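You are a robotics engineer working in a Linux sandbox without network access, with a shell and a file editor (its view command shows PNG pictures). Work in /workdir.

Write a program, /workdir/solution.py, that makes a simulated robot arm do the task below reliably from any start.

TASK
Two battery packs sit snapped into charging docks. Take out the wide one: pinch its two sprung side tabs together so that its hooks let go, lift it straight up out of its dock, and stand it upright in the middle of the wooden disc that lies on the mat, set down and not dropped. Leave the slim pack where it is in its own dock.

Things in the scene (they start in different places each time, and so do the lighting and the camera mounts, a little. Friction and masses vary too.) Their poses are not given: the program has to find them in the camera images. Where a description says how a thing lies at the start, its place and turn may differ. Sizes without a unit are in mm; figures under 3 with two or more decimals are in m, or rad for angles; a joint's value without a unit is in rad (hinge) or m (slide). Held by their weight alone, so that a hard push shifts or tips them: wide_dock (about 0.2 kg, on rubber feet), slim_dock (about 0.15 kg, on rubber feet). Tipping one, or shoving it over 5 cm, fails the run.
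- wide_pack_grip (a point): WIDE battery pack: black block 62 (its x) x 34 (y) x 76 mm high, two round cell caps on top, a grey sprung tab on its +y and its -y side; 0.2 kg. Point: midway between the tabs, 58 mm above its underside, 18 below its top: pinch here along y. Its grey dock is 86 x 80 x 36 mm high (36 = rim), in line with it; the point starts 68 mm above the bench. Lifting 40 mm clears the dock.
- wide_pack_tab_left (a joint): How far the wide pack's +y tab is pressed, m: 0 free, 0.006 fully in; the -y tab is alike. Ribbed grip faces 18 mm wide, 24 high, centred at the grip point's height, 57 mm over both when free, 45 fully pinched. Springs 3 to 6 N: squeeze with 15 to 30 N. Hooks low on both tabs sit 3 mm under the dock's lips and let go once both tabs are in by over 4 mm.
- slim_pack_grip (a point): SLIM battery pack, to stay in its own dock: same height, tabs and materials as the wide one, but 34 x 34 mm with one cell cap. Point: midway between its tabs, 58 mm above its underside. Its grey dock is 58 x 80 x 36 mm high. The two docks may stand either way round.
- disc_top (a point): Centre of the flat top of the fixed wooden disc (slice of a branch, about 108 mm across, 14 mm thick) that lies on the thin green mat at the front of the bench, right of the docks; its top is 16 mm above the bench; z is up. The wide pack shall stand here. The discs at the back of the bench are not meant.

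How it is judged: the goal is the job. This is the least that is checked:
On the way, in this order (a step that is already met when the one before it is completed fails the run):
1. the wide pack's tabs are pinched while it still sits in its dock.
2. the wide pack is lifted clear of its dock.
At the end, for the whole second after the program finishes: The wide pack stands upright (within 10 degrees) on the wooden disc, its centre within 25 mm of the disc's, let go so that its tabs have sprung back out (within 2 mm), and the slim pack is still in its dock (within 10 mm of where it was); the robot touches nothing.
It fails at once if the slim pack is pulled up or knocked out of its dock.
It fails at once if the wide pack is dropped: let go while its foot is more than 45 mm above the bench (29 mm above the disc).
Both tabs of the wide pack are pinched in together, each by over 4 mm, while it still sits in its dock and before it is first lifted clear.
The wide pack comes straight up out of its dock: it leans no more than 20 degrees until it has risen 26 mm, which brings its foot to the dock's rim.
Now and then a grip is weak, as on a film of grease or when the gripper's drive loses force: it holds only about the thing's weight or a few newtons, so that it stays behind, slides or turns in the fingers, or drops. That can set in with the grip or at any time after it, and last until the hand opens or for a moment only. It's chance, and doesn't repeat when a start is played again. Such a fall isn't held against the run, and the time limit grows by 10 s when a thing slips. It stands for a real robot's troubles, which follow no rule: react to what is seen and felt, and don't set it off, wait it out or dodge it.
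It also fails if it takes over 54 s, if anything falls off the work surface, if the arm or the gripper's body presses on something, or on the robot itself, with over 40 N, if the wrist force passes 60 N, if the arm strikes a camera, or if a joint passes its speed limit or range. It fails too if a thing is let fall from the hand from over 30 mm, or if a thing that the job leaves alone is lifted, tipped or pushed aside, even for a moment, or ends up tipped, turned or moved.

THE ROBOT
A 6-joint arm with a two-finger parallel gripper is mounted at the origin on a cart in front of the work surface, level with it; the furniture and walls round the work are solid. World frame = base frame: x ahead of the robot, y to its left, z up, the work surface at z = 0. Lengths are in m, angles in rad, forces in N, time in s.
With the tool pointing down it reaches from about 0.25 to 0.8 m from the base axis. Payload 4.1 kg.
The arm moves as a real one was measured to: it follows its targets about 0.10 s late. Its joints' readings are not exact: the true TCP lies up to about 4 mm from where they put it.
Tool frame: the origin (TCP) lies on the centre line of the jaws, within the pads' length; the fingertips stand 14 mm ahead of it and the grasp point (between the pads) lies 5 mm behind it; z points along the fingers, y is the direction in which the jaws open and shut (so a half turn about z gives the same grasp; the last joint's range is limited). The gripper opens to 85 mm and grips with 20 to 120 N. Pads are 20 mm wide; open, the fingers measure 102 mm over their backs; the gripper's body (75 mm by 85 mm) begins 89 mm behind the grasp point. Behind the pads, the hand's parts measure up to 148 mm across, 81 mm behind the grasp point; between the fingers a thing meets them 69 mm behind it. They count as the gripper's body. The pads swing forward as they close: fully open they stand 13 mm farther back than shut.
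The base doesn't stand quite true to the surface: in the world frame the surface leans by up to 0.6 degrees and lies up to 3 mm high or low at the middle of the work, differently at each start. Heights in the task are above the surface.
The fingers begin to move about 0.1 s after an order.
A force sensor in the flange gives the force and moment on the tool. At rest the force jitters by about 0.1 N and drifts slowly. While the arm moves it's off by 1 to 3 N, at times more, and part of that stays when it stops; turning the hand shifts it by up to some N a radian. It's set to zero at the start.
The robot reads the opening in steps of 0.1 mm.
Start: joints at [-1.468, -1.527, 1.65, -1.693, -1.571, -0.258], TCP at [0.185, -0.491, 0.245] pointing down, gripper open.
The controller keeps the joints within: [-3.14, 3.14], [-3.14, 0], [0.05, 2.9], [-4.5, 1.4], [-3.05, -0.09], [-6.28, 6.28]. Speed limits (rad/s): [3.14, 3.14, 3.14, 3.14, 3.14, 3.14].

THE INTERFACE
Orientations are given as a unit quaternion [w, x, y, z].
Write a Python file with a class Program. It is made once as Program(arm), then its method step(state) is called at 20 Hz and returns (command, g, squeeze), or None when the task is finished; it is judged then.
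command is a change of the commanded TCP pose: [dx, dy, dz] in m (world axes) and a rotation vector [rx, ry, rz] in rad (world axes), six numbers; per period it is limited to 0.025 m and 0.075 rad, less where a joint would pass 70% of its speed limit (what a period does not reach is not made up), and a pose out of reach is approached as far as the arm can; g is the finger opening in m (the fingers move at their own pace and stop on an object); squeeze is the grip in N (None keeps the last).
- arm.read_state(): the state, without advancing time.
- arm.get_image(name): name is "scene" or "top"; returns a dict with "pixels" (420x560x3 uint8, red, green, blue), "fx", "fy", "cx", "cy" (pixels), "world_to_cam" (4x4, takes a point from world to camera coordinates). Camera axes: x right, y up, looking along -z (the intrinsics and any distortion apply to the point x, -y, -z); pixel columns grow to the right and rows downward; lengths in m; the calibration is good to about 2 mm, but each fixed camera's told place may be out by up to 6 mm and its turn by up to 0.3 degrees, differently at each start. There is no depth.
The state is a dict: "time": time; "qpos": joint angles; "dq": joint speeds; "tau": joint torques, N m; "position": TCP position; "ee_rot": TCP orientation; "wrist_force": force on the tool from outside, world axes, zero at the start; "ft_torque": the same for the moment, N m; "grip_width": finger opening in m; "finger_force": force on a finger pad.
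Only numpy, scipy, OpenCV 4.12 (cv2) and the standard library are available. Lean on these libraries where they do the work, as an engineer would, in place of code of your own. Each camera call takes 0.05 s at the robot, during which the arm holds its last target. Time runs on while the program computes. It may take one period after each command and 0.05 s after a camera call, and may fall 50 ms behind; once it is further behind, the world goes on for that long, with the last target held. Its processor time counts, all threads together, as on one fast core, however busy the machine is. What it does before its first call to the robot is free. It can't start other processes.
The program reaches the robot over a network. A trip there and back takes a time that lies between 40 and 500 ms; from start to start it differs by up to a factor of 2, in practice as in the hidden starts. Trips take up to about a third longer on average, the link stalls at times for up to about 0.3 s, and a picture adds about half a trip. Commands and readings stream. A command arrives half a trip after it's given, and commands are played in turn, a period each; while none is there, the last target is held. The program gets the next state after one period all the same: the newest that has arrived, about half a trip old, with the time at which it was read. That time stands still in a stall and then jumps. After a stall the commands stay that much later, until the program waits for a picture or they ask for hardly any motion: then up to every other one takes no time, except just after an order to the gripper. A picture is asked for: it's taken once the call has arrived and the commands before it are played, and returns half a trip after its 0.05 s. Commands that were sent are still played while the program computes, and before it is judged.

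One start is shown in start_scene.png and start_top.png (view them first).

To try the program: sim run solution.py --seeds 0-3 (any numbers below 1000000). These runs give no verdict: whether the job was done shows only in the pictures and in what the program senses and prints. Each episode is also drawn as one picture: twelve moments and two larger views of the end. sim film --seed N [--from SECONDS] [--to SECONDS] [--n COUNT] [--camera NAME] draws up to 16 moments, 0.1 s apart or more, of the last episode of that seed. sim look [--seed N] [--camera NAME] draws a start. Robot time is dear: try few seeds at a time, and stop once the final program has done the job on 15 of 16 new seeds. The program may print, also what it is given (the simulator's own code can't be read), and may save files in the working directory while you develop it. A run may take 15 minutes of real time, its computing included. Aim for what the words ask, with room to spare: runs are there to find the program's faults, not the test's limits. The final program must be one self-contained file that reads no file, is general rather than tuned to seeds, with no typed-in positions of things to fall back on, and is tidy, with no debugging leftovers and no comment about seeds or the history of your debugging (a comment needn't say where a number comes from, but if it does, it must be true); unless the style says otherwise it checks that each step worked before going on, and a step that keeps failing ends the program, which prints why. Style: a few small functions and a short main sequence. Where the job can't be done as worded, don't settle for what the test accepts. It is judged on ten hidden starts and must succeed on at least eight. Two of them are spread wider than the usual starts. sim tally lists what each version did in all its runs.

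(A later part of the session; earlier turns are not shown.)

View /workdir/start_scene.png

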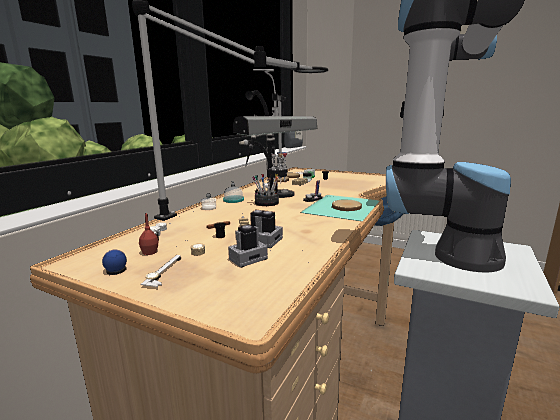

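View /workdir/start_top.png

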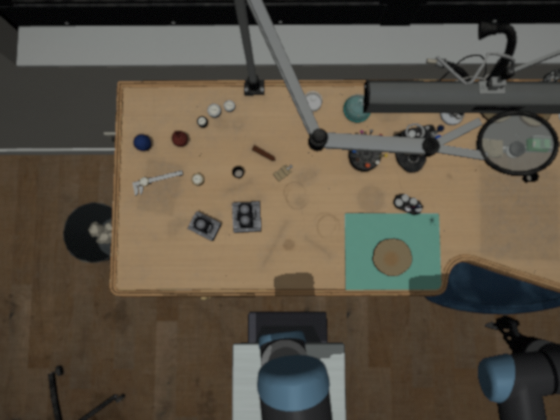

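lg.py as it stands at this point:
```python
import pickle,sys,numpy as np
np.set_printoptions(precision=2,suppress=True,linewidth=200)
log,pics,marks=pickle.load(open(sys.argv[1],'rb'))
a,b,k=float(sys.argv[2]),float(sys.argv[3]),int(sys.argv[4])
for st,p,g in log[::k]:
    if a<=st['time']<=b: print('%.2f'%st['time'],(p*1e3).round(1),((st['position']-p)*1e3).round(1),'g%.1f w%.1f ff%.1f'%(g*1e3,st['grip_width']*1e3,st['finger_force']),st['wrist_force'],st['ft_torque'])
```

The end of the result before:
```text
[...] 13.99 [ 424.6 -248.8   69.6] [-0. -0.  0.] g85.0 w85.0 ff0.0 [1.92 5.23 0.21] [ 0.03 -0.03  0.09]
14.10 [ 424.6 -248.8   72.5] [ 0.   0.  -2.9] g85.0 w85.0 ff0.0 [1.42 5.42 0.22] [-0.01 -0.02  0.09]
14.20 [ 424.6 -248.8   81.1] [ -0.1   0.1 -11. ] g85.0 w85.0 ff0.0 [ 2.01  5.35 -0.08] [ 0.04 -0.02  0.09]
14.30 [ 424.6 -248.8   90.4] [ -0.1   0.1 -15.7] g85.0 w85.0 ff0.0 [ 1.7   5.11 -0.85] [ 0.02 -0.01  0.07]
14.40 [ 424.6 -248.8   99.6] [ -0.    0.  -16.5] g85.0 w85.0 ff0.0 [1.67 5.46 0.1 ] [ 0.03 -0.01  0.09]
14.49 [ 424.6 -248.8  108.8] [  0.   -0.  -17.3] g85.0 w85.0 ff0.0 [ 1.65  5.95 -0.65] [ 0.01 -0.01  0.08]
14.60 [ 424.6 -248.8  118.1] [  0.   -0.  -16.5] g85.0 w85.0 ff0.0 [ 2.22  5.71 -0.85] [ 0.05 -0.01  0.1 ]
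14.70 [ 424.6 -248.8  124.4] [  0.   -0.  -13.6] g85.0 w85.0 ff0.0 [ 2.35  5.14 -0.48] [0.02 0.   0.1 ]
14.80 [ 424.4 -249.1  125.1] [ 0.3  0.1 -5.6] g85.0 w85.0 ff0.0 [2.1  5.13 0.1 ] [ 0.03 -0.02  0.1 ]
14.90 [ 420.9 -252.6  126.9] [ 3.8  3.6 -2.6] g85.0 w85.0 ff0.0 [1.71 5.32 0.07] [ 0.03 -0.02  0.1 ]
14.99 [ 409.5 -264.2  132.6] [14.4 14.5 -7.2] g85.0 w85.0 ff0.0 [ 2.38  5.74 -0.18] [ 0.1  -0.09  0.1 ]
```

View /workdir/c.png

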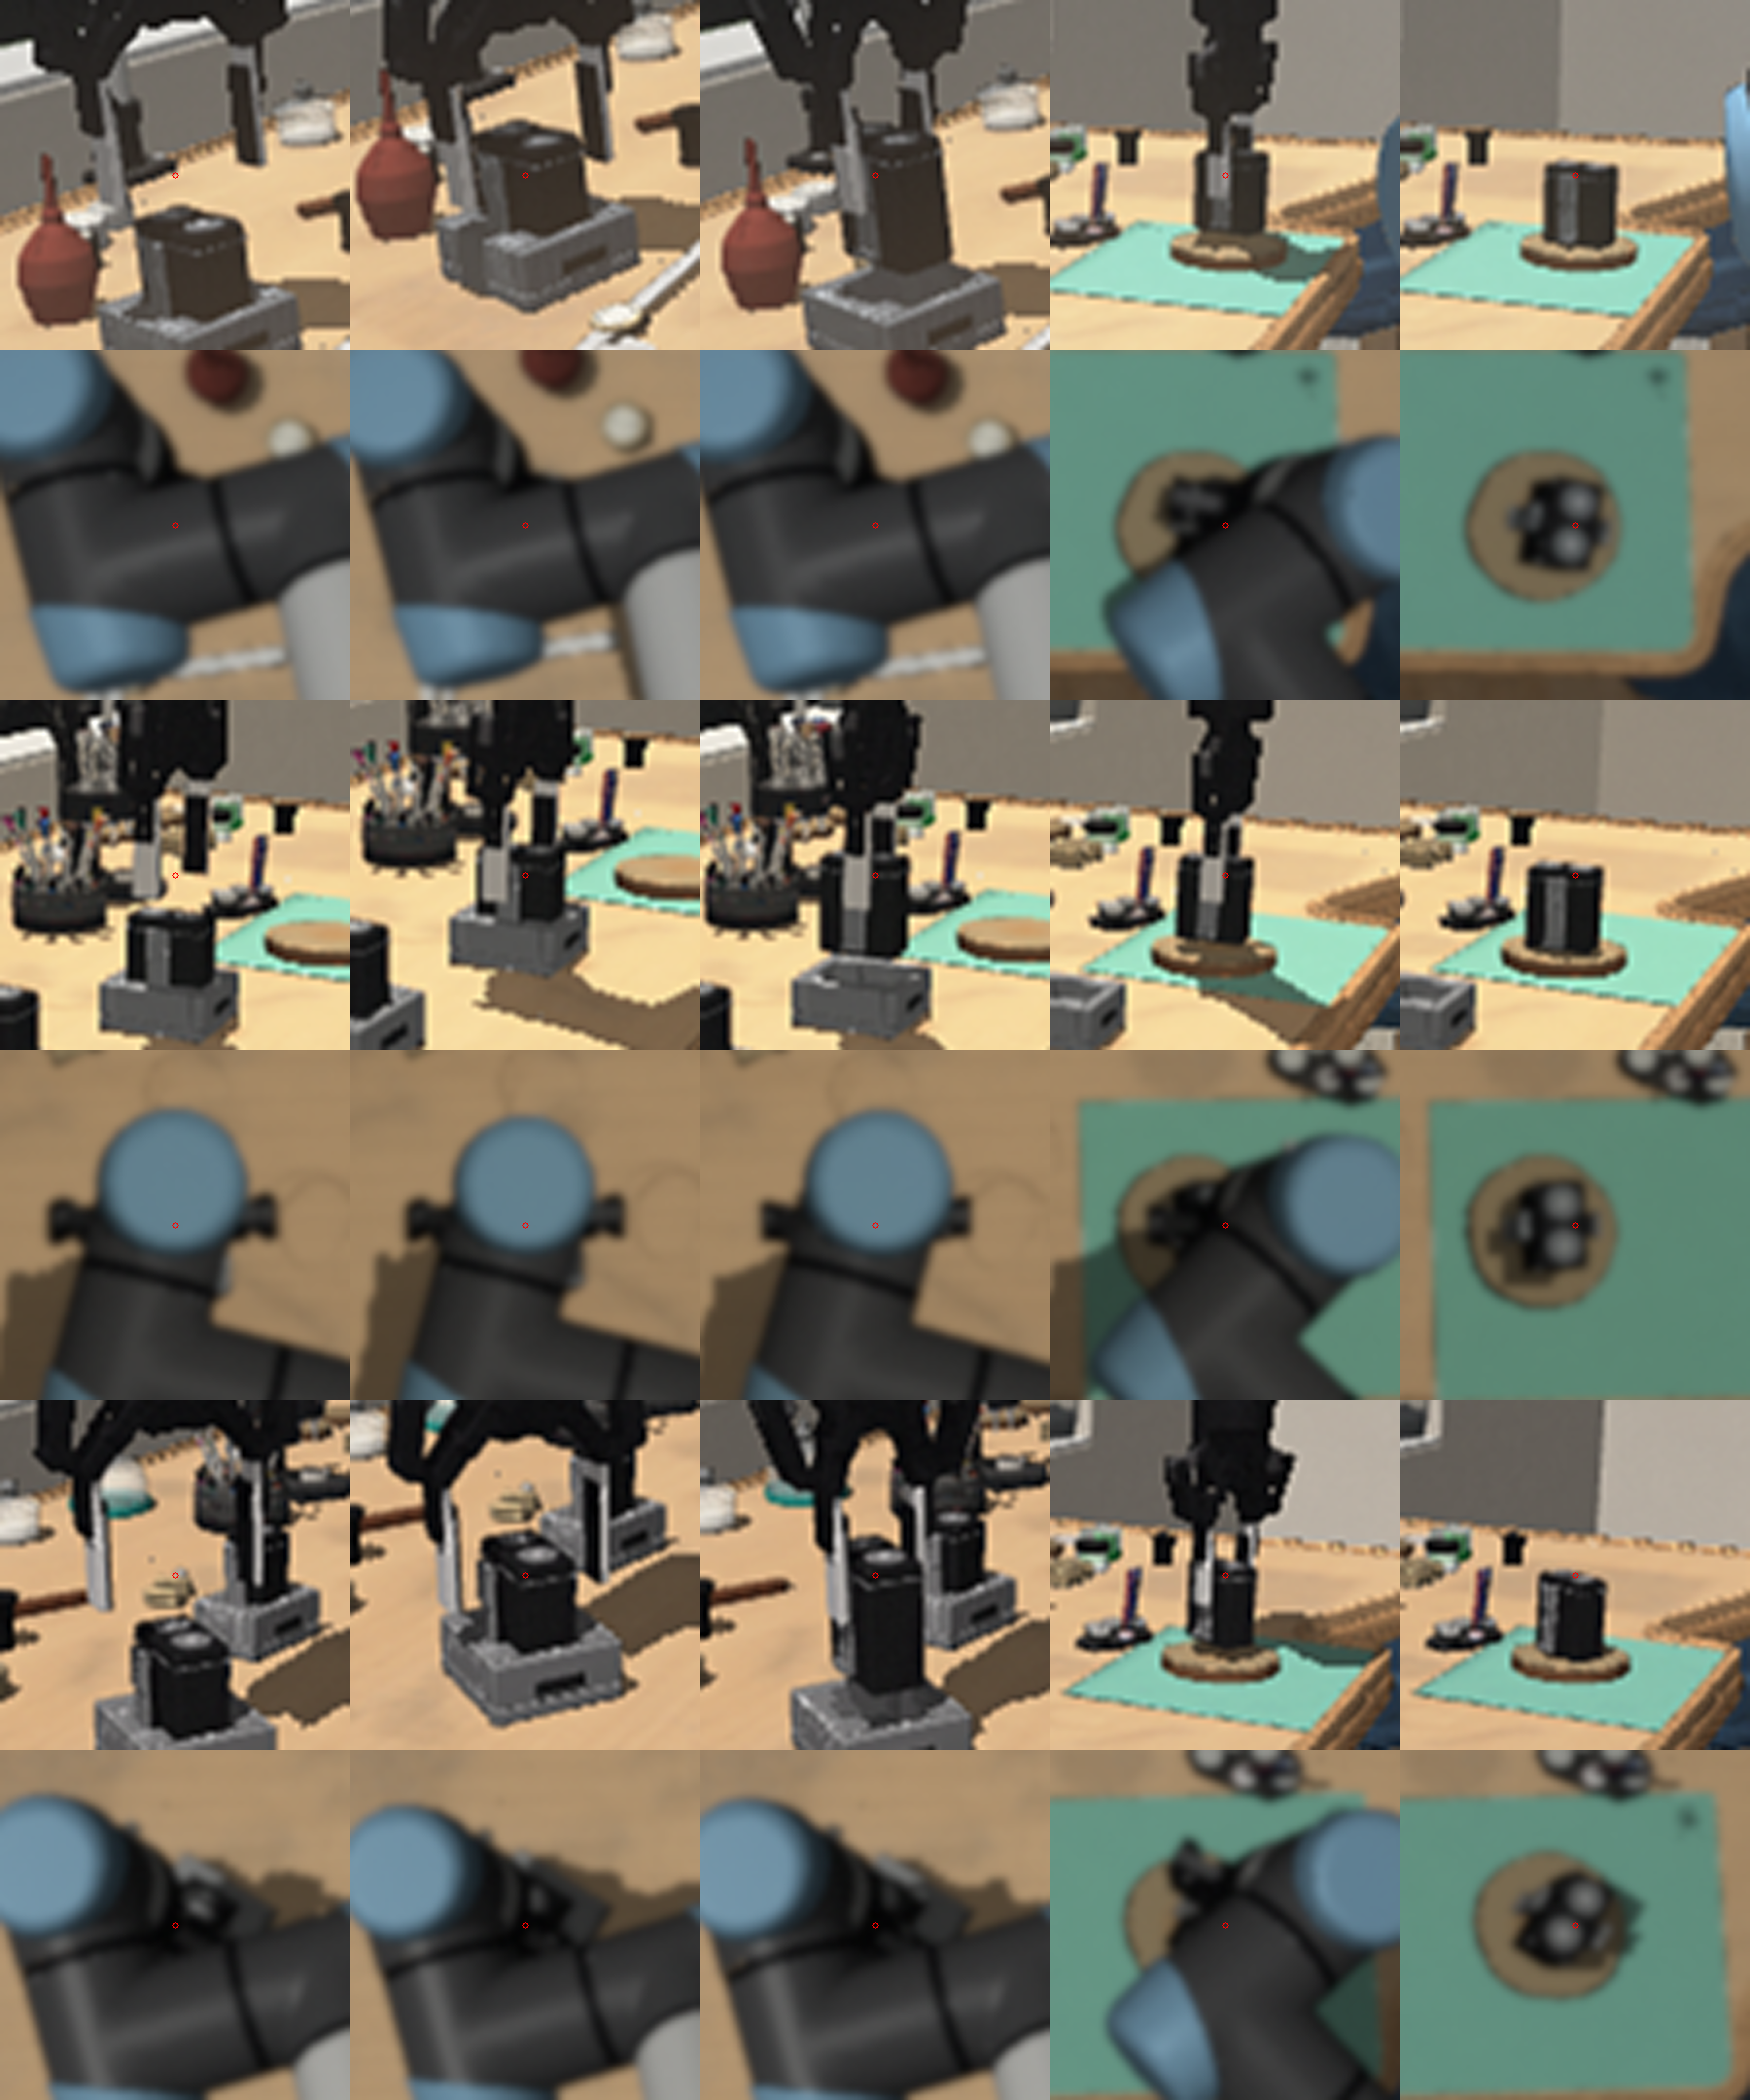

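```bash
cd /workdir; cat > cap.py <<'E'
import pickle,sys,glob,numpy as np,cv2, solution as S
from scipy.optimize import least_squares
np.set_printoptions(precision=1,suppress=True,linewidth=200)
ims=[]
for f in sorted(glob.glob('data/run_*.pkl')):
    log,pics,marks=pickle.load(open(f,'rb')); print(f)
    for m,n,c,p in pics:
        if n!='top' or m in('start','home'): continue
        c['eye']=np.linalg.inv(c['world_to_cam'])[:3,3]
        rgb=c['pixels'].astype('f4'); s=rgb/(rgb.sum(2,keepdims=True)+1)
        mask=np.uint8((s[...,2]-s[...,0]>.09)&(s[...,2]>s[...,1])&(rgb[...,2]>50))
        u=S.project(c,p+[0,0,.345])
        o=min(S.blobs(mask),key=lambda o:np.linalg.norm(o.mean(0)-u))
        out=[]
        for h in (.33,.345,.36):
            q=S.on_plane(c,o,p[2]+h)
            r=least_squares(lambda x:np.linalg.norm(q-x[:2],axis=1)-x[2],[*q.mean(0),.04],loss='soft_l1',f_scale=.002)
            out.append((r.x-[*p[:2],0])*1e3)
        print(m,p*1e3,*out,(r.fun.std()*1e3).round(1),rgb[int(u[1]),int(u[0])])
        if m in('hover','over'):
            im=c['pixels'].copy(); im[o[:,1],o[:,0]]=(255,0,0)
            ims.append(cv2.resize(cv2.getRectSubPix(im,(80,80),tuple(u.round()+.5)),None,fx=4,fy=4,interpolation=0))
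cv2.imwrite('c.png',np.hstack(ims[:6])[:,:,::-1])
E
python3 cap.py; python3 lg.py data/run_215724738.pkl 7.8 20 4;  python3 lg.py data/run_215720557.pkl 7.5 19 4
```

View /workdir/c.png

```text
data/run_215716906.pkl
hover [475.    3.3 115. ] [-6.5  6.3 35.2] [-8.1  6.6 34.6] [-9.6  6.9 34. ] 0.8 [ 98. 128. 142.]
down [475.    3.3  63. ] [-6.9  6.9 35. ] [-8.3  7.1 34.5] [-9.8  7.4 34. ] 0.8 [ 99. 128. 142.]
lifted [475.2  -8.2 108. ] [-6.5  6.6 35.1] [-8.   7.1 34.5] [-9.6  7.6 34. ] 0.9 [ 98. 128. 142.]
over [ 424.6 -248.8   79. ] [-4.4  7.1 36.1] [-5.1 11.3 35.6] [-5.9 15.5 35. ] 0.8 [ 96. 126. 139.]
data/run_215720557.pkl
hover [457.9 266.7 115. ] [ 3.2  3.1 35.4] [ 1.3 -1.  34.9] [-0.5 -5.  34.3] 1.0 [114. 148. 167.]
down [457.9 266.7  63. ] [ 2.8  2.6 35.2] [ 1.  -1.2 34.7] [-0.7 -5.  34.2] 0.9 [114. 147. 167.]
lifted [456.7 264.9 108. ] [ 3.4  2.8 35.3] [ 1.5 -1.1 34.8] [-0.3 -5.1 34.2] 0.8 [114. 148. 167.]
over [ 425.  -310.9   79. ] [ 3.1  3.  37. ] [ 1.9  7.8 36.5] [ 0.6 12.6 35.9] 1.2 [ 95. 128. 147.]
data/run_215724738.pkl
hover [619.  326.8 115. ] [ 3.8  0.8 37.1] [-0.4 -3.9 36.5] [-4.6 -8.6 35.9] 1.6 [101. 134. 154.]
down [619.  326.8  63. ] [ 3.4 -0.4 36.4] [-0.6 -4.9 35.9] [-4.6 -9.3 35.3] 1.4 [104. 136. 157.]
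lifted [619.5 329.3 108. ] [ 3.9  0.7 37. ] [-0.2 -4.1 36.4] [-4.4 -8.8 35.9] 1.8 [101. 135. 155.]
over [ 393.5 -335.4   79. ] [-6.8  2.4 42.4] [-7.2  8.  41.7] [-7.6 13.6 41.1] 8.0 [ 92. 123. 143.]
7.87 [619.  326.8  63. ] [ 0. -0.  0.] g68.8 w71.0 ff0.0 [-6.35 -1.87  0.13] [-0.04  0.18  0.05]
8.07 [619.  326.8  63. ] [-0. -0. -0.] g66.4 w68.5 ff0.0 [-6.35 -1.8   0.17] [-0.06  0.21  0.06]
8.27 [619.  326.8  63. ] [ 0. -0.  0.] g64.0 w66.1 ff0.0 [-6.35 -1.61  0.17] [-0.05  0.18  0.04]
8.47 [619.  326.8  63. ] [ 0. -0.  0.] g61.6 w63.8 ff0.0 [-6.45 -1.84  0.27] [-0.05  0.18  0.03]
8.67 [619.4 328.7  63. ] [-0.3 -1.8  0.1] g60.4 w61.4 ff0.6 [-6.07 -0.62  1.04] [0.36 0.08 0.05]
8.87 [619.5 329.3  63. ] [-0.1 -0.5  0. ] g20.0 w60.4 ff0.0 [-6.61 -1.84 -0.16] [-0.03  0.18  0.04]
9.07 [619.5 329.3  63. ] [0.7 0.1 1.5] g20.0 w40.2 ff24.2 [-10.32  -3.94  16.39] [-0.52  1.38  0.07]
9.27 [619.5 329.3  63.6] [0.7 0.2 1. ] g20.0 w40.2 ff24.5 [-9.22 -3.66 14.98] [-0.46  1.05  0.07]
9.45 [619.5 329.3  73. ] [ 0.4  0.1 -7.8] g20.0 w39.6 ff25.2 [-6.16 -1.98 -0.73] [0.   0.07 0.04]
9.67 [619.5 329.3  83. ] [ -0.2  -0.  -11. ] g20.0 w39.5 ff25.5 [-6.6  -2.65 -1.82] [-0.07  0.2   0.04]
9.87 [619.5 329.3  93. ] [ -0.1  -0.  -11.2] g20.0 w39.5 ff25.5 [-6.7  -2.04 -2.25] [-0.06  0.2   0.06]
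10.07 [619.5 329.3 103. ] [ -0.1  -0.  -11.2] g20.0 w39.5 ff25.5 [-6.27 -1.61 -2.36] [-0.07  0.2   0.06]
10.27 [619.5 329.3 108. ] [-0.1 -0.  -6.2] g20.0 w39.5 ff25.5 [-6.89 -2.17 -2.42] [-0.08  0.19  0.04]
10.47 [619.5 328.7 108. ] [ 0.   0.6 -0.2] g20.0 w39.5 ff25.5 [-6.15 -1.56 -1.83] [-0.05  0.2   0.05]
10.93 [618.4 307.4 108. ] [ 0.8 19.6 -0.3] g20.0 w39.5 ff25.5 [-6.25 -1.05 -2.44] [0.1  0.2  0.05]
11.13 [617.  278.3 108. ] [ 1.2 26.  -0.2] g20.0 w39.5 ff25.5 [-6.77 -2.03 -1.32] [-0.03  0.2   0.05]
11.33 [615.5 249.1 108. ] [ 1.3 26.  -0.2] g20.0 w39.5 ff25.5 [-7.25 -1.76 -1.82] [-0.05  0.22  0.03]
11.53 [614.1 220.  108. ] [ 1.3 26.  -0.2] g20.0 w39.5 ff25.5 [-6.62 -2.05 -1.76] [-0.03  0.2   0.05]
11.73 [612.6 190.8 108. ] [ 1.2 26.  -0.2] g20.0 w39.5 ff25.5 [-5.46 -2.52 -1.23] [-0.04  0.19  0.06]
11.93 [611.2 161.7 108. ] [ 1.2 26.  -0.2] g20.0 w39.5 ff25.5 [-5.13 -2.36 -1.52] [-0.04  0.19  0.05]
12.13 [609.7 132.5 108. ] [ 1.2 26.  -0.1] g20.0 w39.5 ff25.5 [-6.27 -1.75 -2.22] [-0.05  0.2   0.04]
12.33 [608.3 103.4 108. ] [ 1.2 26.  -0.1] g20.0 w39.5 ff25.5 [-6.18 -1.1  -0.84] [-0.05  0.2   0.05]
12.53 [606.9  74.8 108. ] [ 1.2 25.4 -0.1] g20.0 w39.5 ff25.5 [-6.59  0.09 -1.08] [-0.04  0.19  0.05]
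12.73 [606.2  66.4 108. ] [ 0.6  7.  -0.1] g20.0 w39.5 ff25.5 [-6.83 -3.05 -1.24] [-0.22  0.19  0.05]
12.93 [596.   47.2 108. ] [ 9.2 17.7 -0.2] g20.0 w39.5 ff25.5 [-5.84 -0.83 -1.71] [0.08 0.13 0.04]
13.13 [582.1  20.8 108. ] [12.4 23.5 -0.2] g20.0 w39.5 ff25.5 [-6.27 -1.75 -1.07] [-0.05  0.18  0.05]
13.33 [568.1  -5.6 108. ] [12.4 23.6 -0.1] g20.0 w39.5 ff25.5 [-6.21 -1.55 -1.66] [-0.05  0.21  0.05]
13.53 [554.1 -32.  108. ] [12.4 23.5 -0.1] g20.0 w39.5 ff25.5 [-6.48 -0.39 -2.43] [-0.03  0.19  0.06]
13.73 [540.2 -58.4 108. ] [12.4 23.6 -0.1] g20.0 w39.5 ff25.5 [-6.57 -1.31 -1.36] [-0.06  0.2   0.04]
13.93 [526.2 -84.8 108. ] [12.4 23.6 -0.1] g20.0 w39.5 ff25.5 [-7.09 -2.08 -1.52] [-0.08  0.21  0.04]
14.13 [ 512.2 -111.1  108. ] [12.4 23.6 -0.1] g20.0 w39.5 ff25.5 [-6.48 -1.41 -1.75] [-0.04  0.21  0.05]
14.33 [ 498.3 -137.5  108. ] [12.4 23.6 -0.1] g20.0 w39.5 ff25.5 [-6.18 -1.56 -1.11] [-0.06  0.21  0.06]
14.53 [ 484.3 -163.9  108. ] [12.4 23.6 -0.1] g20.0 w39.5 ff25.5 [-5.86 -1.21 -1.21] [-0.06  0.19  0.06]
14.73 [ 470.3 -190.3  108. ] [12.5 23.6 -0.1] g20.0 w39.5 ff25.5 [-6.44 -2.   -1.33] [-0.06  0.19  0.05]
14.93 [ 456.4 -216.7  108. ] [12.5 23.6 -0.1] g20.0 w39.5 ff25.5 [-6.3  -1.78 -1.91] [-0.06  0.2   0.05]
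15.13 [ 442.4 -243.   108. ] [12.5 23.6 -0.1] g20.0 w39.5 ff25.5 [-7.65 -1.24 -1.76] [-0.06  0.2   0.05]
15.33 [ 428.4 -269.4  108. ] [12.5 23.6 -0.1] g20.0 w39.5 ff25.5 [-6.87 -1.21 -2.59] [-0.06  0.21  0.05]
15.53 [ 414.5 -295.8  108. ] [12.5 23.6 -0.1] g20.0 w39.5 ff25.5 [-6.62 -1.98 -1.89] [-0.06  0.18  0.05]
15.73 [ 400.5 -322.2  108. ] [12.5 23.6 -0.1] g20.0 w39.5 ff25.5 [-5.06 -1.47 -1.25] [-0.07  0.19  0.04]
15.93 [ 393.5 -335.4  108. ] [ 5.8 11.  -0.1] g20.0 w39.5 ff25.5 [-6.28 -2.08 -2.1 ] [-0.16  0.24  0.06]
16.13 [ 393.5 -335.4  101.2] [0.1 0.2 5.9] g20.0 w39.5 ff25.5 [-6.44 -1.85 -1.23] [-0.1   0.23  0.04]
16.33 [ 393.5 -335.4   93.5] [-0.   0.1  6.8] g20.0 w39.5 ff25.5 [-6.5  -1.98 -1.03] [-0.06  0.21  0.06]
16.53 [ 393.5 -335.4   85.8] [-0.1  0.1  6.9] g20.0 w39.5 ff25.5 [-6.67 -1.71 -1.54] [-0.04  0.22  0.07]
16.73 [ 393.5 -335.4   79. ] [-0.   0.1  7.1] g20.0 w39.5 ff25.5 [-6.39 -1.39 -1.  ] [-0.06  0.2   0.06]
16.93 [ 393.5 -335.4   79. ] [-0.1  0.2  0.4] g20.0 w39.5 ff25.5 [-5.96 -2.43 -1.7 ] [-0.08  0.21  0.04]
17.13 [ 393.5 -335.4   79. ] [-0.1  0.1 -0.1] g20.0 w39.5 ff25.5 [-6.36 -2.17 -1.08] [-0.08  0.2   0.06]
17.60 [ 393.5 -335.4   77.6] [-0.   0.1  1.1] g20.0 w39.5 ff25.5 [-6.47 -2.23 -1.44] [-0.06  0.21  0.03]
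17.80 [ 393.5 -335.4   76. ] [-0.1  0.1  1.3] g20.0 w39.5 ff25.5 [-6.54 -1.62 -1.02] [-0.06  0.23  0.05]
18.00 [ 393.5 -335.4   74.4] [-0.1  0.1  1.3] g20.0 w39.5 ff25.5 [-6.44 -1.63 -1.  ] [-0.06  0.22  0.04]
18.20 [ 393.5 -335.4   72.8] [-0.1  0.1  1.3] g20.0 w39.5 ff25.5 [-6.52 -2.13 -1.52] [-0.07  0.21  0.06]
18.40 [ 393.5 -335.4   71.2] [-0.1  0.1  1.3] g20.0 w39.5 ff25.5 [-6.22 -2.13 -1.18] [-0.08  0.21  0.05]
18.60 [ 393.5 -335.4   69.6] [-0.1  0.1  1.3] g20.0 w39.5 ff25.5 [-6.72 -1.93 -0.94] [-0.05  0.22  0.06]
18.80 [ 393.5 -335.4   68. ] [-0.1  0.1  1.3] g20.0 w39.5 ff25.5 [-6.55 -1.71 -1.43] [-0.06  0.21  0.05]
19.00 [ 393.5 -335.4   66.4] [-0.1  0.1  1.3] g20.0 w39.5 ff25.5 [-6.48 -2.61 -1.3 ] [-0.08  0.2   0.04]
19.20 [ 393.5 -335.4   65.2] [0.  0.1 1. ] g20.0 w39.5 ff26.6 [-6.29 -0.5   4.72] [0.39 0.22 0.03]
19.40 [ 393.5 -335.4   65.2] [ 0.3 -0.3  0.8] g20.0 w39.5 ff28.5 [-9.2   1.75 14.59] [1.15 1.03 0.04]
19.60 [ 393.5 -335.4   65.2] [ 0.3 -0.3  0.8] g85.0 w39.5 ff28.4 [-8.91  1.98 14.53] [1.17 1.03 0.04]
19.80 [ 393.5 -335.4   65.2] [ 0.1 -0.   0.3] g85.0 w46.8 ff4.6 [-6.75 -1.42 -1.26] [-0.02  0.27  0.03]
20.00 [ 393.5 -335.4   65.2] [-0.  0.  0.] g85.0 w76.8 ff0.0 [-6.46 -1.91  0.46] [-0.06  0.22  0.04]
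7.64 [457.9 266.7  63. ] [-0. -0.  0.] g65.2 w67.8 ff0.0 [0.13 0.99 0.55] [-0.02 -0.02 -0.01]
7.84 [457.9 266.7  63. ] [-0. -0.  0.] g62.8 w65.2 ff0.0 [-0.36  0.9   0.37] [-0.01 -0.01 -0.  ]
8.04 [457.9 266.7  63. ] [-0. -0.  0.] g60.4 w62.9 ff0.0 [0.   1.04 0.65] [-0.   -0.02 -0.  ]
8.24 [457.  265.4  63. ] [0.8 1.2 0. ] g59.2 w60.5 ff0.2 [-0.25  0.91  0.85] [-0.05  0.03 -0.01]
8.44 [456.7 264.9  63. ] [ 0.4  0.6 -0. ] g20.0 w59.3 ff0.0 [0.68 0.51 0.2 ] [-0.01 -0.01 -0.  ]
8.64 [456.7 264.9  63. ] [0.5 0.2 0.6] g20.0 w42.2 ff15.4 [-6.91 -3.91 29.72] [-1.24  2.02  0.02]
8.84 [456.7 264.9  63.6] [0.6 0.2 0.6] g20.0 w40.6 ff22.5 [-5.7  -1.64 20.91] [-0.76  1.78  0.02]
9.04 [456.7 264.9  73. ] [ 0.4  0.1 -8.2] g20.0 w39.8 ff24.5 [-0.31  0.61  5.08] [0.05 0.11 0.  ]
9.24 [456.7 264.9  83. ] [ -0.1  -0.  -10.8] g20.0 w39.4 ff25.7 [ 0.52  1.17 -2.85] [ 0.02 -0.03  0.  ]
9.44 [456.7 264.9  93. ] [ -0.1  -0.  -10.8] g20.0 w39.4 ff25.7 [ 0.77  0.75 -2.08] [ 0.02 -0.03  0.01]
9.64 [456.7 264.9 103. ] [ -0.1  -0.  -10.8] g20.0 w39.4 ff25.7 [ 0.87  0.19 -2.04] [ 0.01 -0.03  0.  ]
9.84 [456.7 264.9 108. ] [-0.1 -0.  -5.8] g20.0 w39.4 ff25.7 [ 0.2   0.68 -2.41] [-0.   -0.02 -0.02]
10.04 [456.6 264.4 108. ] [ 0.1  0.6 -0.2] g20.0 w39.4 ff25.7 [ 0.06  1.04 -1.91] [ 0.   -0.02  0.01]
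10.55 [451.8 243.7 108. ] [ 4.5 20.  -0.2] g20.0 w39.4 ff25.7 [ 0.64  2.16 -2.37] [ 0.17 -0.05 -0.01]
10.75 [445.3 215.5 108. ] [ 6.5 28.6 -0.2] g20.0 w39.4 ff25.7 [ 0.81  1.8  -2.09] [ 0.02 -0.01 -0.  ]
10.95 [438.7 187.2 108. ] [ 6.8 29.3 -0.1] g20.0 w39.4 ff25.7 [ 0.59  1.12 -1.59] [ 0.03 -0.02 -0.02]
11.15 [432.2 158.9 108. ] [ 6.9 29.9 -0.1] g20.0 w39.4 ff25.7 [ 0.03  1.85 -2.12] [-0.   -0.02 -0.01]
11.35 [425.6 130.7 108. ] [ 6.9 29.9 -0.1] g20.0 w39.4 ff25.7 [-0.51  1.08 -2.58] [ 0.   -0.02 -0.01]
11.55 [419.  102.4 108. ] [ 6.9 29.9 -0.1] g20.0 w39.4 ff25.7 [ 0.43  1.23 -1.36] [ 0.   -0.01 -0.02]
11.75 [412.6  74.7 108. ] [ 6.8 29.3 -0.1] g20.0 w39.4 ff25.7 [ 0.9   1.69 -1.36] [-0.01  0.   -0.01]
11.95 [410.9  66.4 108. ] [ 2.2 10.3 -0.1] g20.0 w39.4 ff25.7 [ 0.47  0.58 -0.48] [-0.11  0.01 -0.01]
12.15 [411.7  44.8 108. ] [-0.8 21.4 -0.1] g20.0 w39.4 ff25.7 [ 0.45  2.36 -2.05] [ 0.07  0.   -0.02]
12.35 [412.8  15.2 108. ] [-1.2 31.3 -0.1] g20.0 w39.4 ff25.7 [ 0.31  1.67 -1.45] [ 0.01  0.   -0.01]
12.55 [413.9 -14.5 108. ] [-1.2 31.5 -0.1] g20.0 w39.4 ff25.7 [ 0.49  0.44 -2.26] [-0.01  0.    0.  ]
12.75 [415.  -44.1 108. ] [-1.2 31.5 -0.1] g20.0 w39.4 ff25.7 [ 1.07  1.62 -1.31] [-0.02 -0.01 -0.01]
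12.95 [416.1 -73.7 108. ] [-1.2 31.5 -0.1] g20.0 w39.4 ff25.7 [ 0.64  0.67 -1.55] [-0. -0. -0.]
13.15 [ 417.2 -103.4  108. ] [-1.2 31.5 -0.1] g20.0 w39.4 ff25.7 [ 1.08  1.14 -1.42] [-0.01 -0.01 -0.01]
13.35 [ 418.3 -133.   108. ] [-1.2 31.5 -0.1] g20.0 w39.4 ff25.7 [ 0.37  1.44 -3.03] [-0.02 -0.01 -0.01]
13.55 [ 419.4 -162.7  108. ] [-1.2 31.5 -0.1] g20.0 w39.4 ff25.7 [-0.08  1.61 -2.19] [-0.02  0.01 -0.  ]
13.75 [ 420.5 -192.3  108. ] [-1.2 31.5 -0.1] g20.0 w39.4 ff25.7 [ 0.41  0.88 -2.49] [-0.01 -0.01 -0.01]
13.95 [ 421.6 -221.9  108. ] [-1.2 31.5 -0.1] g20.0 w39.4 ff25.7 [-0.04  1.66 -1.51] [-0.    0.01 -0.  ]
14.15 [ 422.7 -251.6  108. ] [-1.2 31.5 -0.1] g20.0 w39.4 ff25.7 [ 1.    1.14 -1.54] [ 0.    0.02 -0.01]
14.35 [ 423.9 -281.2  108. ] [-1.2 31.5 -0.1] g20.0 w39.4 ff25.7 [ 0.01  0.77 -2.23] [-0.01 -0.   -0.02]
14.55 [ 424.8 -307.8  108. ] [-1.1 28.4 -0.1] g20.0 w39.4 ff25.7 [-0.64  1.52 -2.6 ] [ 0.   -0.02 -0.01]
14.75 [ 425.  -310.9  105.1] [-0.3  5.2  2.7] g20.0 w39.4 ff25.7 [ 0.49  0.21 -1.3 ] [-0.17 -0.03 -0.01]
14.95 [ 425.  -310.9   97.4] [-0.1  0.1  7.9] g20.0 w39.4 ff25.7 [-0.17  0.84 -1.36] [-0.02  0.01 -0.01]
15.15 [ 425.  -310.9   89.6] [-0.1  0.1  8. ] g20.0 w39.4 ff25.7 [ 0.03  1.13 -1.09] [-0.02 -0.02 -0.02]
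15.35 [ 425.  -310.9   81.9] [-0.1  0.1  8. ] g20.0 w39.4 ff25.7 [-0.1   1.23 -1.22] [-0.02  0.01 -0.  ]
15.55 [ 425.  -310.9   79. ] [-0.1  0.1  3.2] g20.0 w39.4 ff25.7 [ 0.08  1.04 -1.22] [-0.03  0.   -0.01]
15.75 [ 425.  -310.9   79. ] [-0.1  0.1 -0.1] g20.0 w39.4 ff25.7 [-0.04  0.9  -1.54] [-0.    0.01 -0.  ]
16.26 [ 425.  -310.9   78.4] [-0.1  0.1  0.4] g20.0 w39.4 ff25.7 [ 0.15  0.96 -1.72] [-0.   -0.01 -0.01]
16.46 [ 425.  -310.9   76.8] [-0.1  0.1  1.5] g20.0 w39.4 ff25.7 [-0.01  1.03 -1.69] [-0.02  0.   -0.02]
16.66 [ 425.  -310.9   75.2] [-0.1  0.1  1.5] g20.0 w39.4 ff25.7 [ 0.45  1.05 -1.58] [-0.01 -0.   -0.  ]
16.86 [ 425.  -310.9   73.6] [-0.1  0.1  1.5] g20.0 w39.4 ff25.7 [-0.07  0.53 -1.49] [-0.01  0.02 -0.01]
17.06 [ 425.  -310.9   72. ] [-0.1  0.1  1.5] g20.0 w39.4 ff25.7 [ 0.41  0.8  -1.6 ] [-0.01 -0.    0.01]
17.26 [ 425.  -310.9   70.4] [-0.1  0.1  1.5] g20.0 w39.4 ff25.7 [ 0.14  0.99 -1.53] [-0.01 -0.01 -0.  ]
17.46 [ 425.  -310.9   68.8] [-0.1  0.1  1.5] g20.0 w39.4 ff25.7 [ 0.21  0.87 -1.98] [-0.01  0.    0.  ]
17.66 [ 425.  -310.9   67.2] [-0.1  0.1  1.5] g20.0 w39.4 ff25.7 [ 0.09  0.7  -1.6 ] [-0.02 -0.01 -0.02]
17.86 [ 425.  -310.9   65.6] [-0.1  0.1  1.5] g20.0 w39.4 ff25.7 [-0.09  0.95 -1.25] [-0.01  0.   -0.  ]
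18.06 [ 425.  -310.9   64.8] [ 0.1 -0.1  1.2] g20.0 w39.4 ff28.1 [-2.8   4.05 12.58] [ 0.97  0.84 -0.  ]
18.26 [ 425.  -310.9   64.8] [ 0.4 -0.4  1.1] g20.0 w39.4 ff29.5 [-4.09  5.85 20.25] [1.49 1.3  0.01]
18.46 [ 425.  -310.9   64.8] [ 0.4 -0.4  1.1] g85.0 w39.4 ff29.5 [-4.1   5.68 19.91] [1.49 1.3  0.  ]
18.66 [ 425.  -310.9   64.8] [-0.   0.   0.2] g85.0 w49.0 ff4.1 [ 0.21  0.94 -1.09] [ 0.02  0.02 -0.01]
18.86 [ 425.  -310.9   64.8] [-0. -0.  0.] g85.0 w79.0 ff0.0 [0.29 0.95 0.79] [-0.    0.01 -0.01]
18.97 [ 425.  -310.9   64.8] [-0. -0.  0.] g85.0 w85.0 ff0.0 [0.4  1.06 0.39] [-0.02 -0.02 -0.  ]
```

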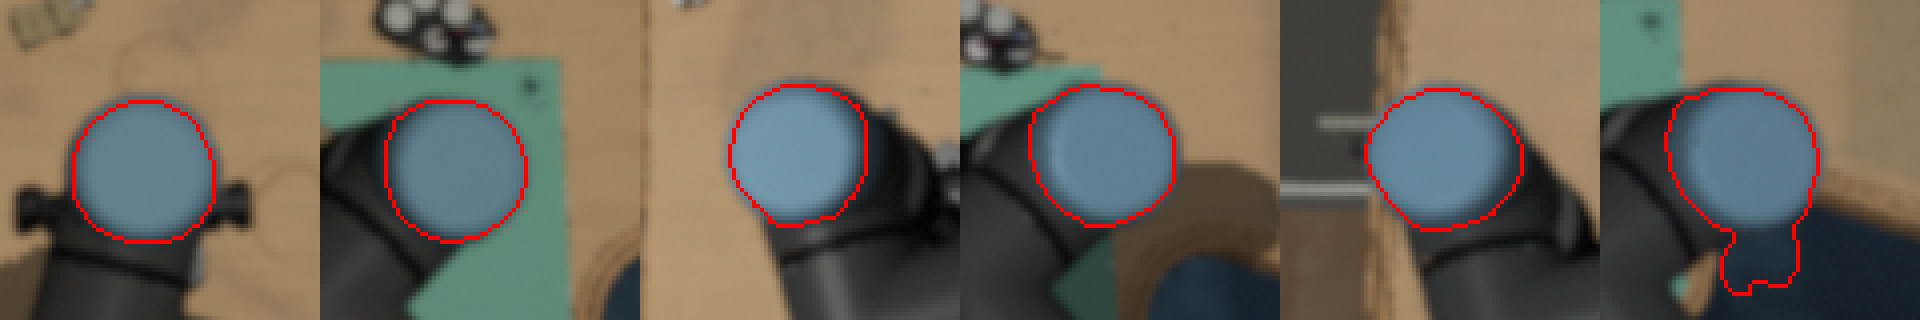

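```bash
cd /workdir; sed -i 's/mask=np.uint8.*/bl=rgb[...,2]-np.maximum(rgb[...,0],2*rgb[...,1]-rgb[...,2]-20); u=S.project(c,p+[0,0,.345]); bl=rgb[...,2]-rgb[...,0]; mask=np.uint8((bl>.7*bl[int(u[1]),int(u[0])])\&(rgb[...,2]>rgb[...,1]))/; s/(.33,.345,.36)/(.335,.345,.355)/' cap.py; python3 cap.py
```

```text
data/run_215716906.pkl
hover [475.    3.3 115. ] [-4.8  6.1 33. ] [-5.8  6.3 32.7] [-6.9  6.5 32.3] 0.7 [ 98. 128. 142.]
down [475.    3.3  63. ] [-5.2  6.3 33. ] [-6.2  6.5 32.7] [-7.2  6.7 32.3] 0.7 [ 99. 128. 142.]
lifted [475.2  -8.2 108. ] [-5.   6.  32.8] [-6.   6.4 32.5] [-7.1  6.7 32.1] 0.7 [ 98. 128. 142.]
over [ 424.6 -248.8   79. ] [-3.7  5.2 33.4] [-4.2  8.  33.1] [-4.7 10.8 32.7] 0.7 [ 96. 126. 139.]
data/run_215720557.pkl
hover [457.9 266.7 115. ] [ 3.6  4.7 32. ] [ 2.4  2.  31.6] [ 1.2 -0.8 31.3] 0.9 [114. 148. 167.]
down [457.9 266.7  63. ] [ 3.5  4.6 32.1] [ 2.3  2.  31.8] [ 1.2 -0.6 31.5] 0.8 [114. 147. 167.]
lifted [456.7 264.9 108. ] [ 3.5  4.8 32.3] [ 2.3  2.1 31.9] [ 1.  -0.6 31.6] 0.8 [114. 148. 167.]
over [ 425.  -310.9   79. ] [ 3.6  2.  33.5] [ 2.8  5.2 33.1] [ 1.9  8.4 32.8] 0.8 [ 95. 128. 147.]
data/run_215724738.pkl
hover [619.  326.8 115. ] [ 5.4  3.2 32.9] [ 2.6 -0.  32.6] [-0.2 -3.2 32.2] 0.7 [101. 134. 154.]
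down [619.  326.8  63. ] [ 5.1  2.2 32.5] [ 2.4 -0.8 32.2] [-0.3 -3.9 31.9] 0.7 [104. 136. 157.]
lifted [619.5 329.3 108. ] [ 5.6  3.2 32.9] [ 2.8 -0.  32.6] [-0.1 -3.2 32.2] 0.8 [101. 135. 155.]
over [ 393.5 -335.4   79. ] [ 1.6  0.7 33.7] [ 1.2  4.5 33.3] [ 0.8  8.2 33. ] 0.7 [ 92. 123. 143.]
```

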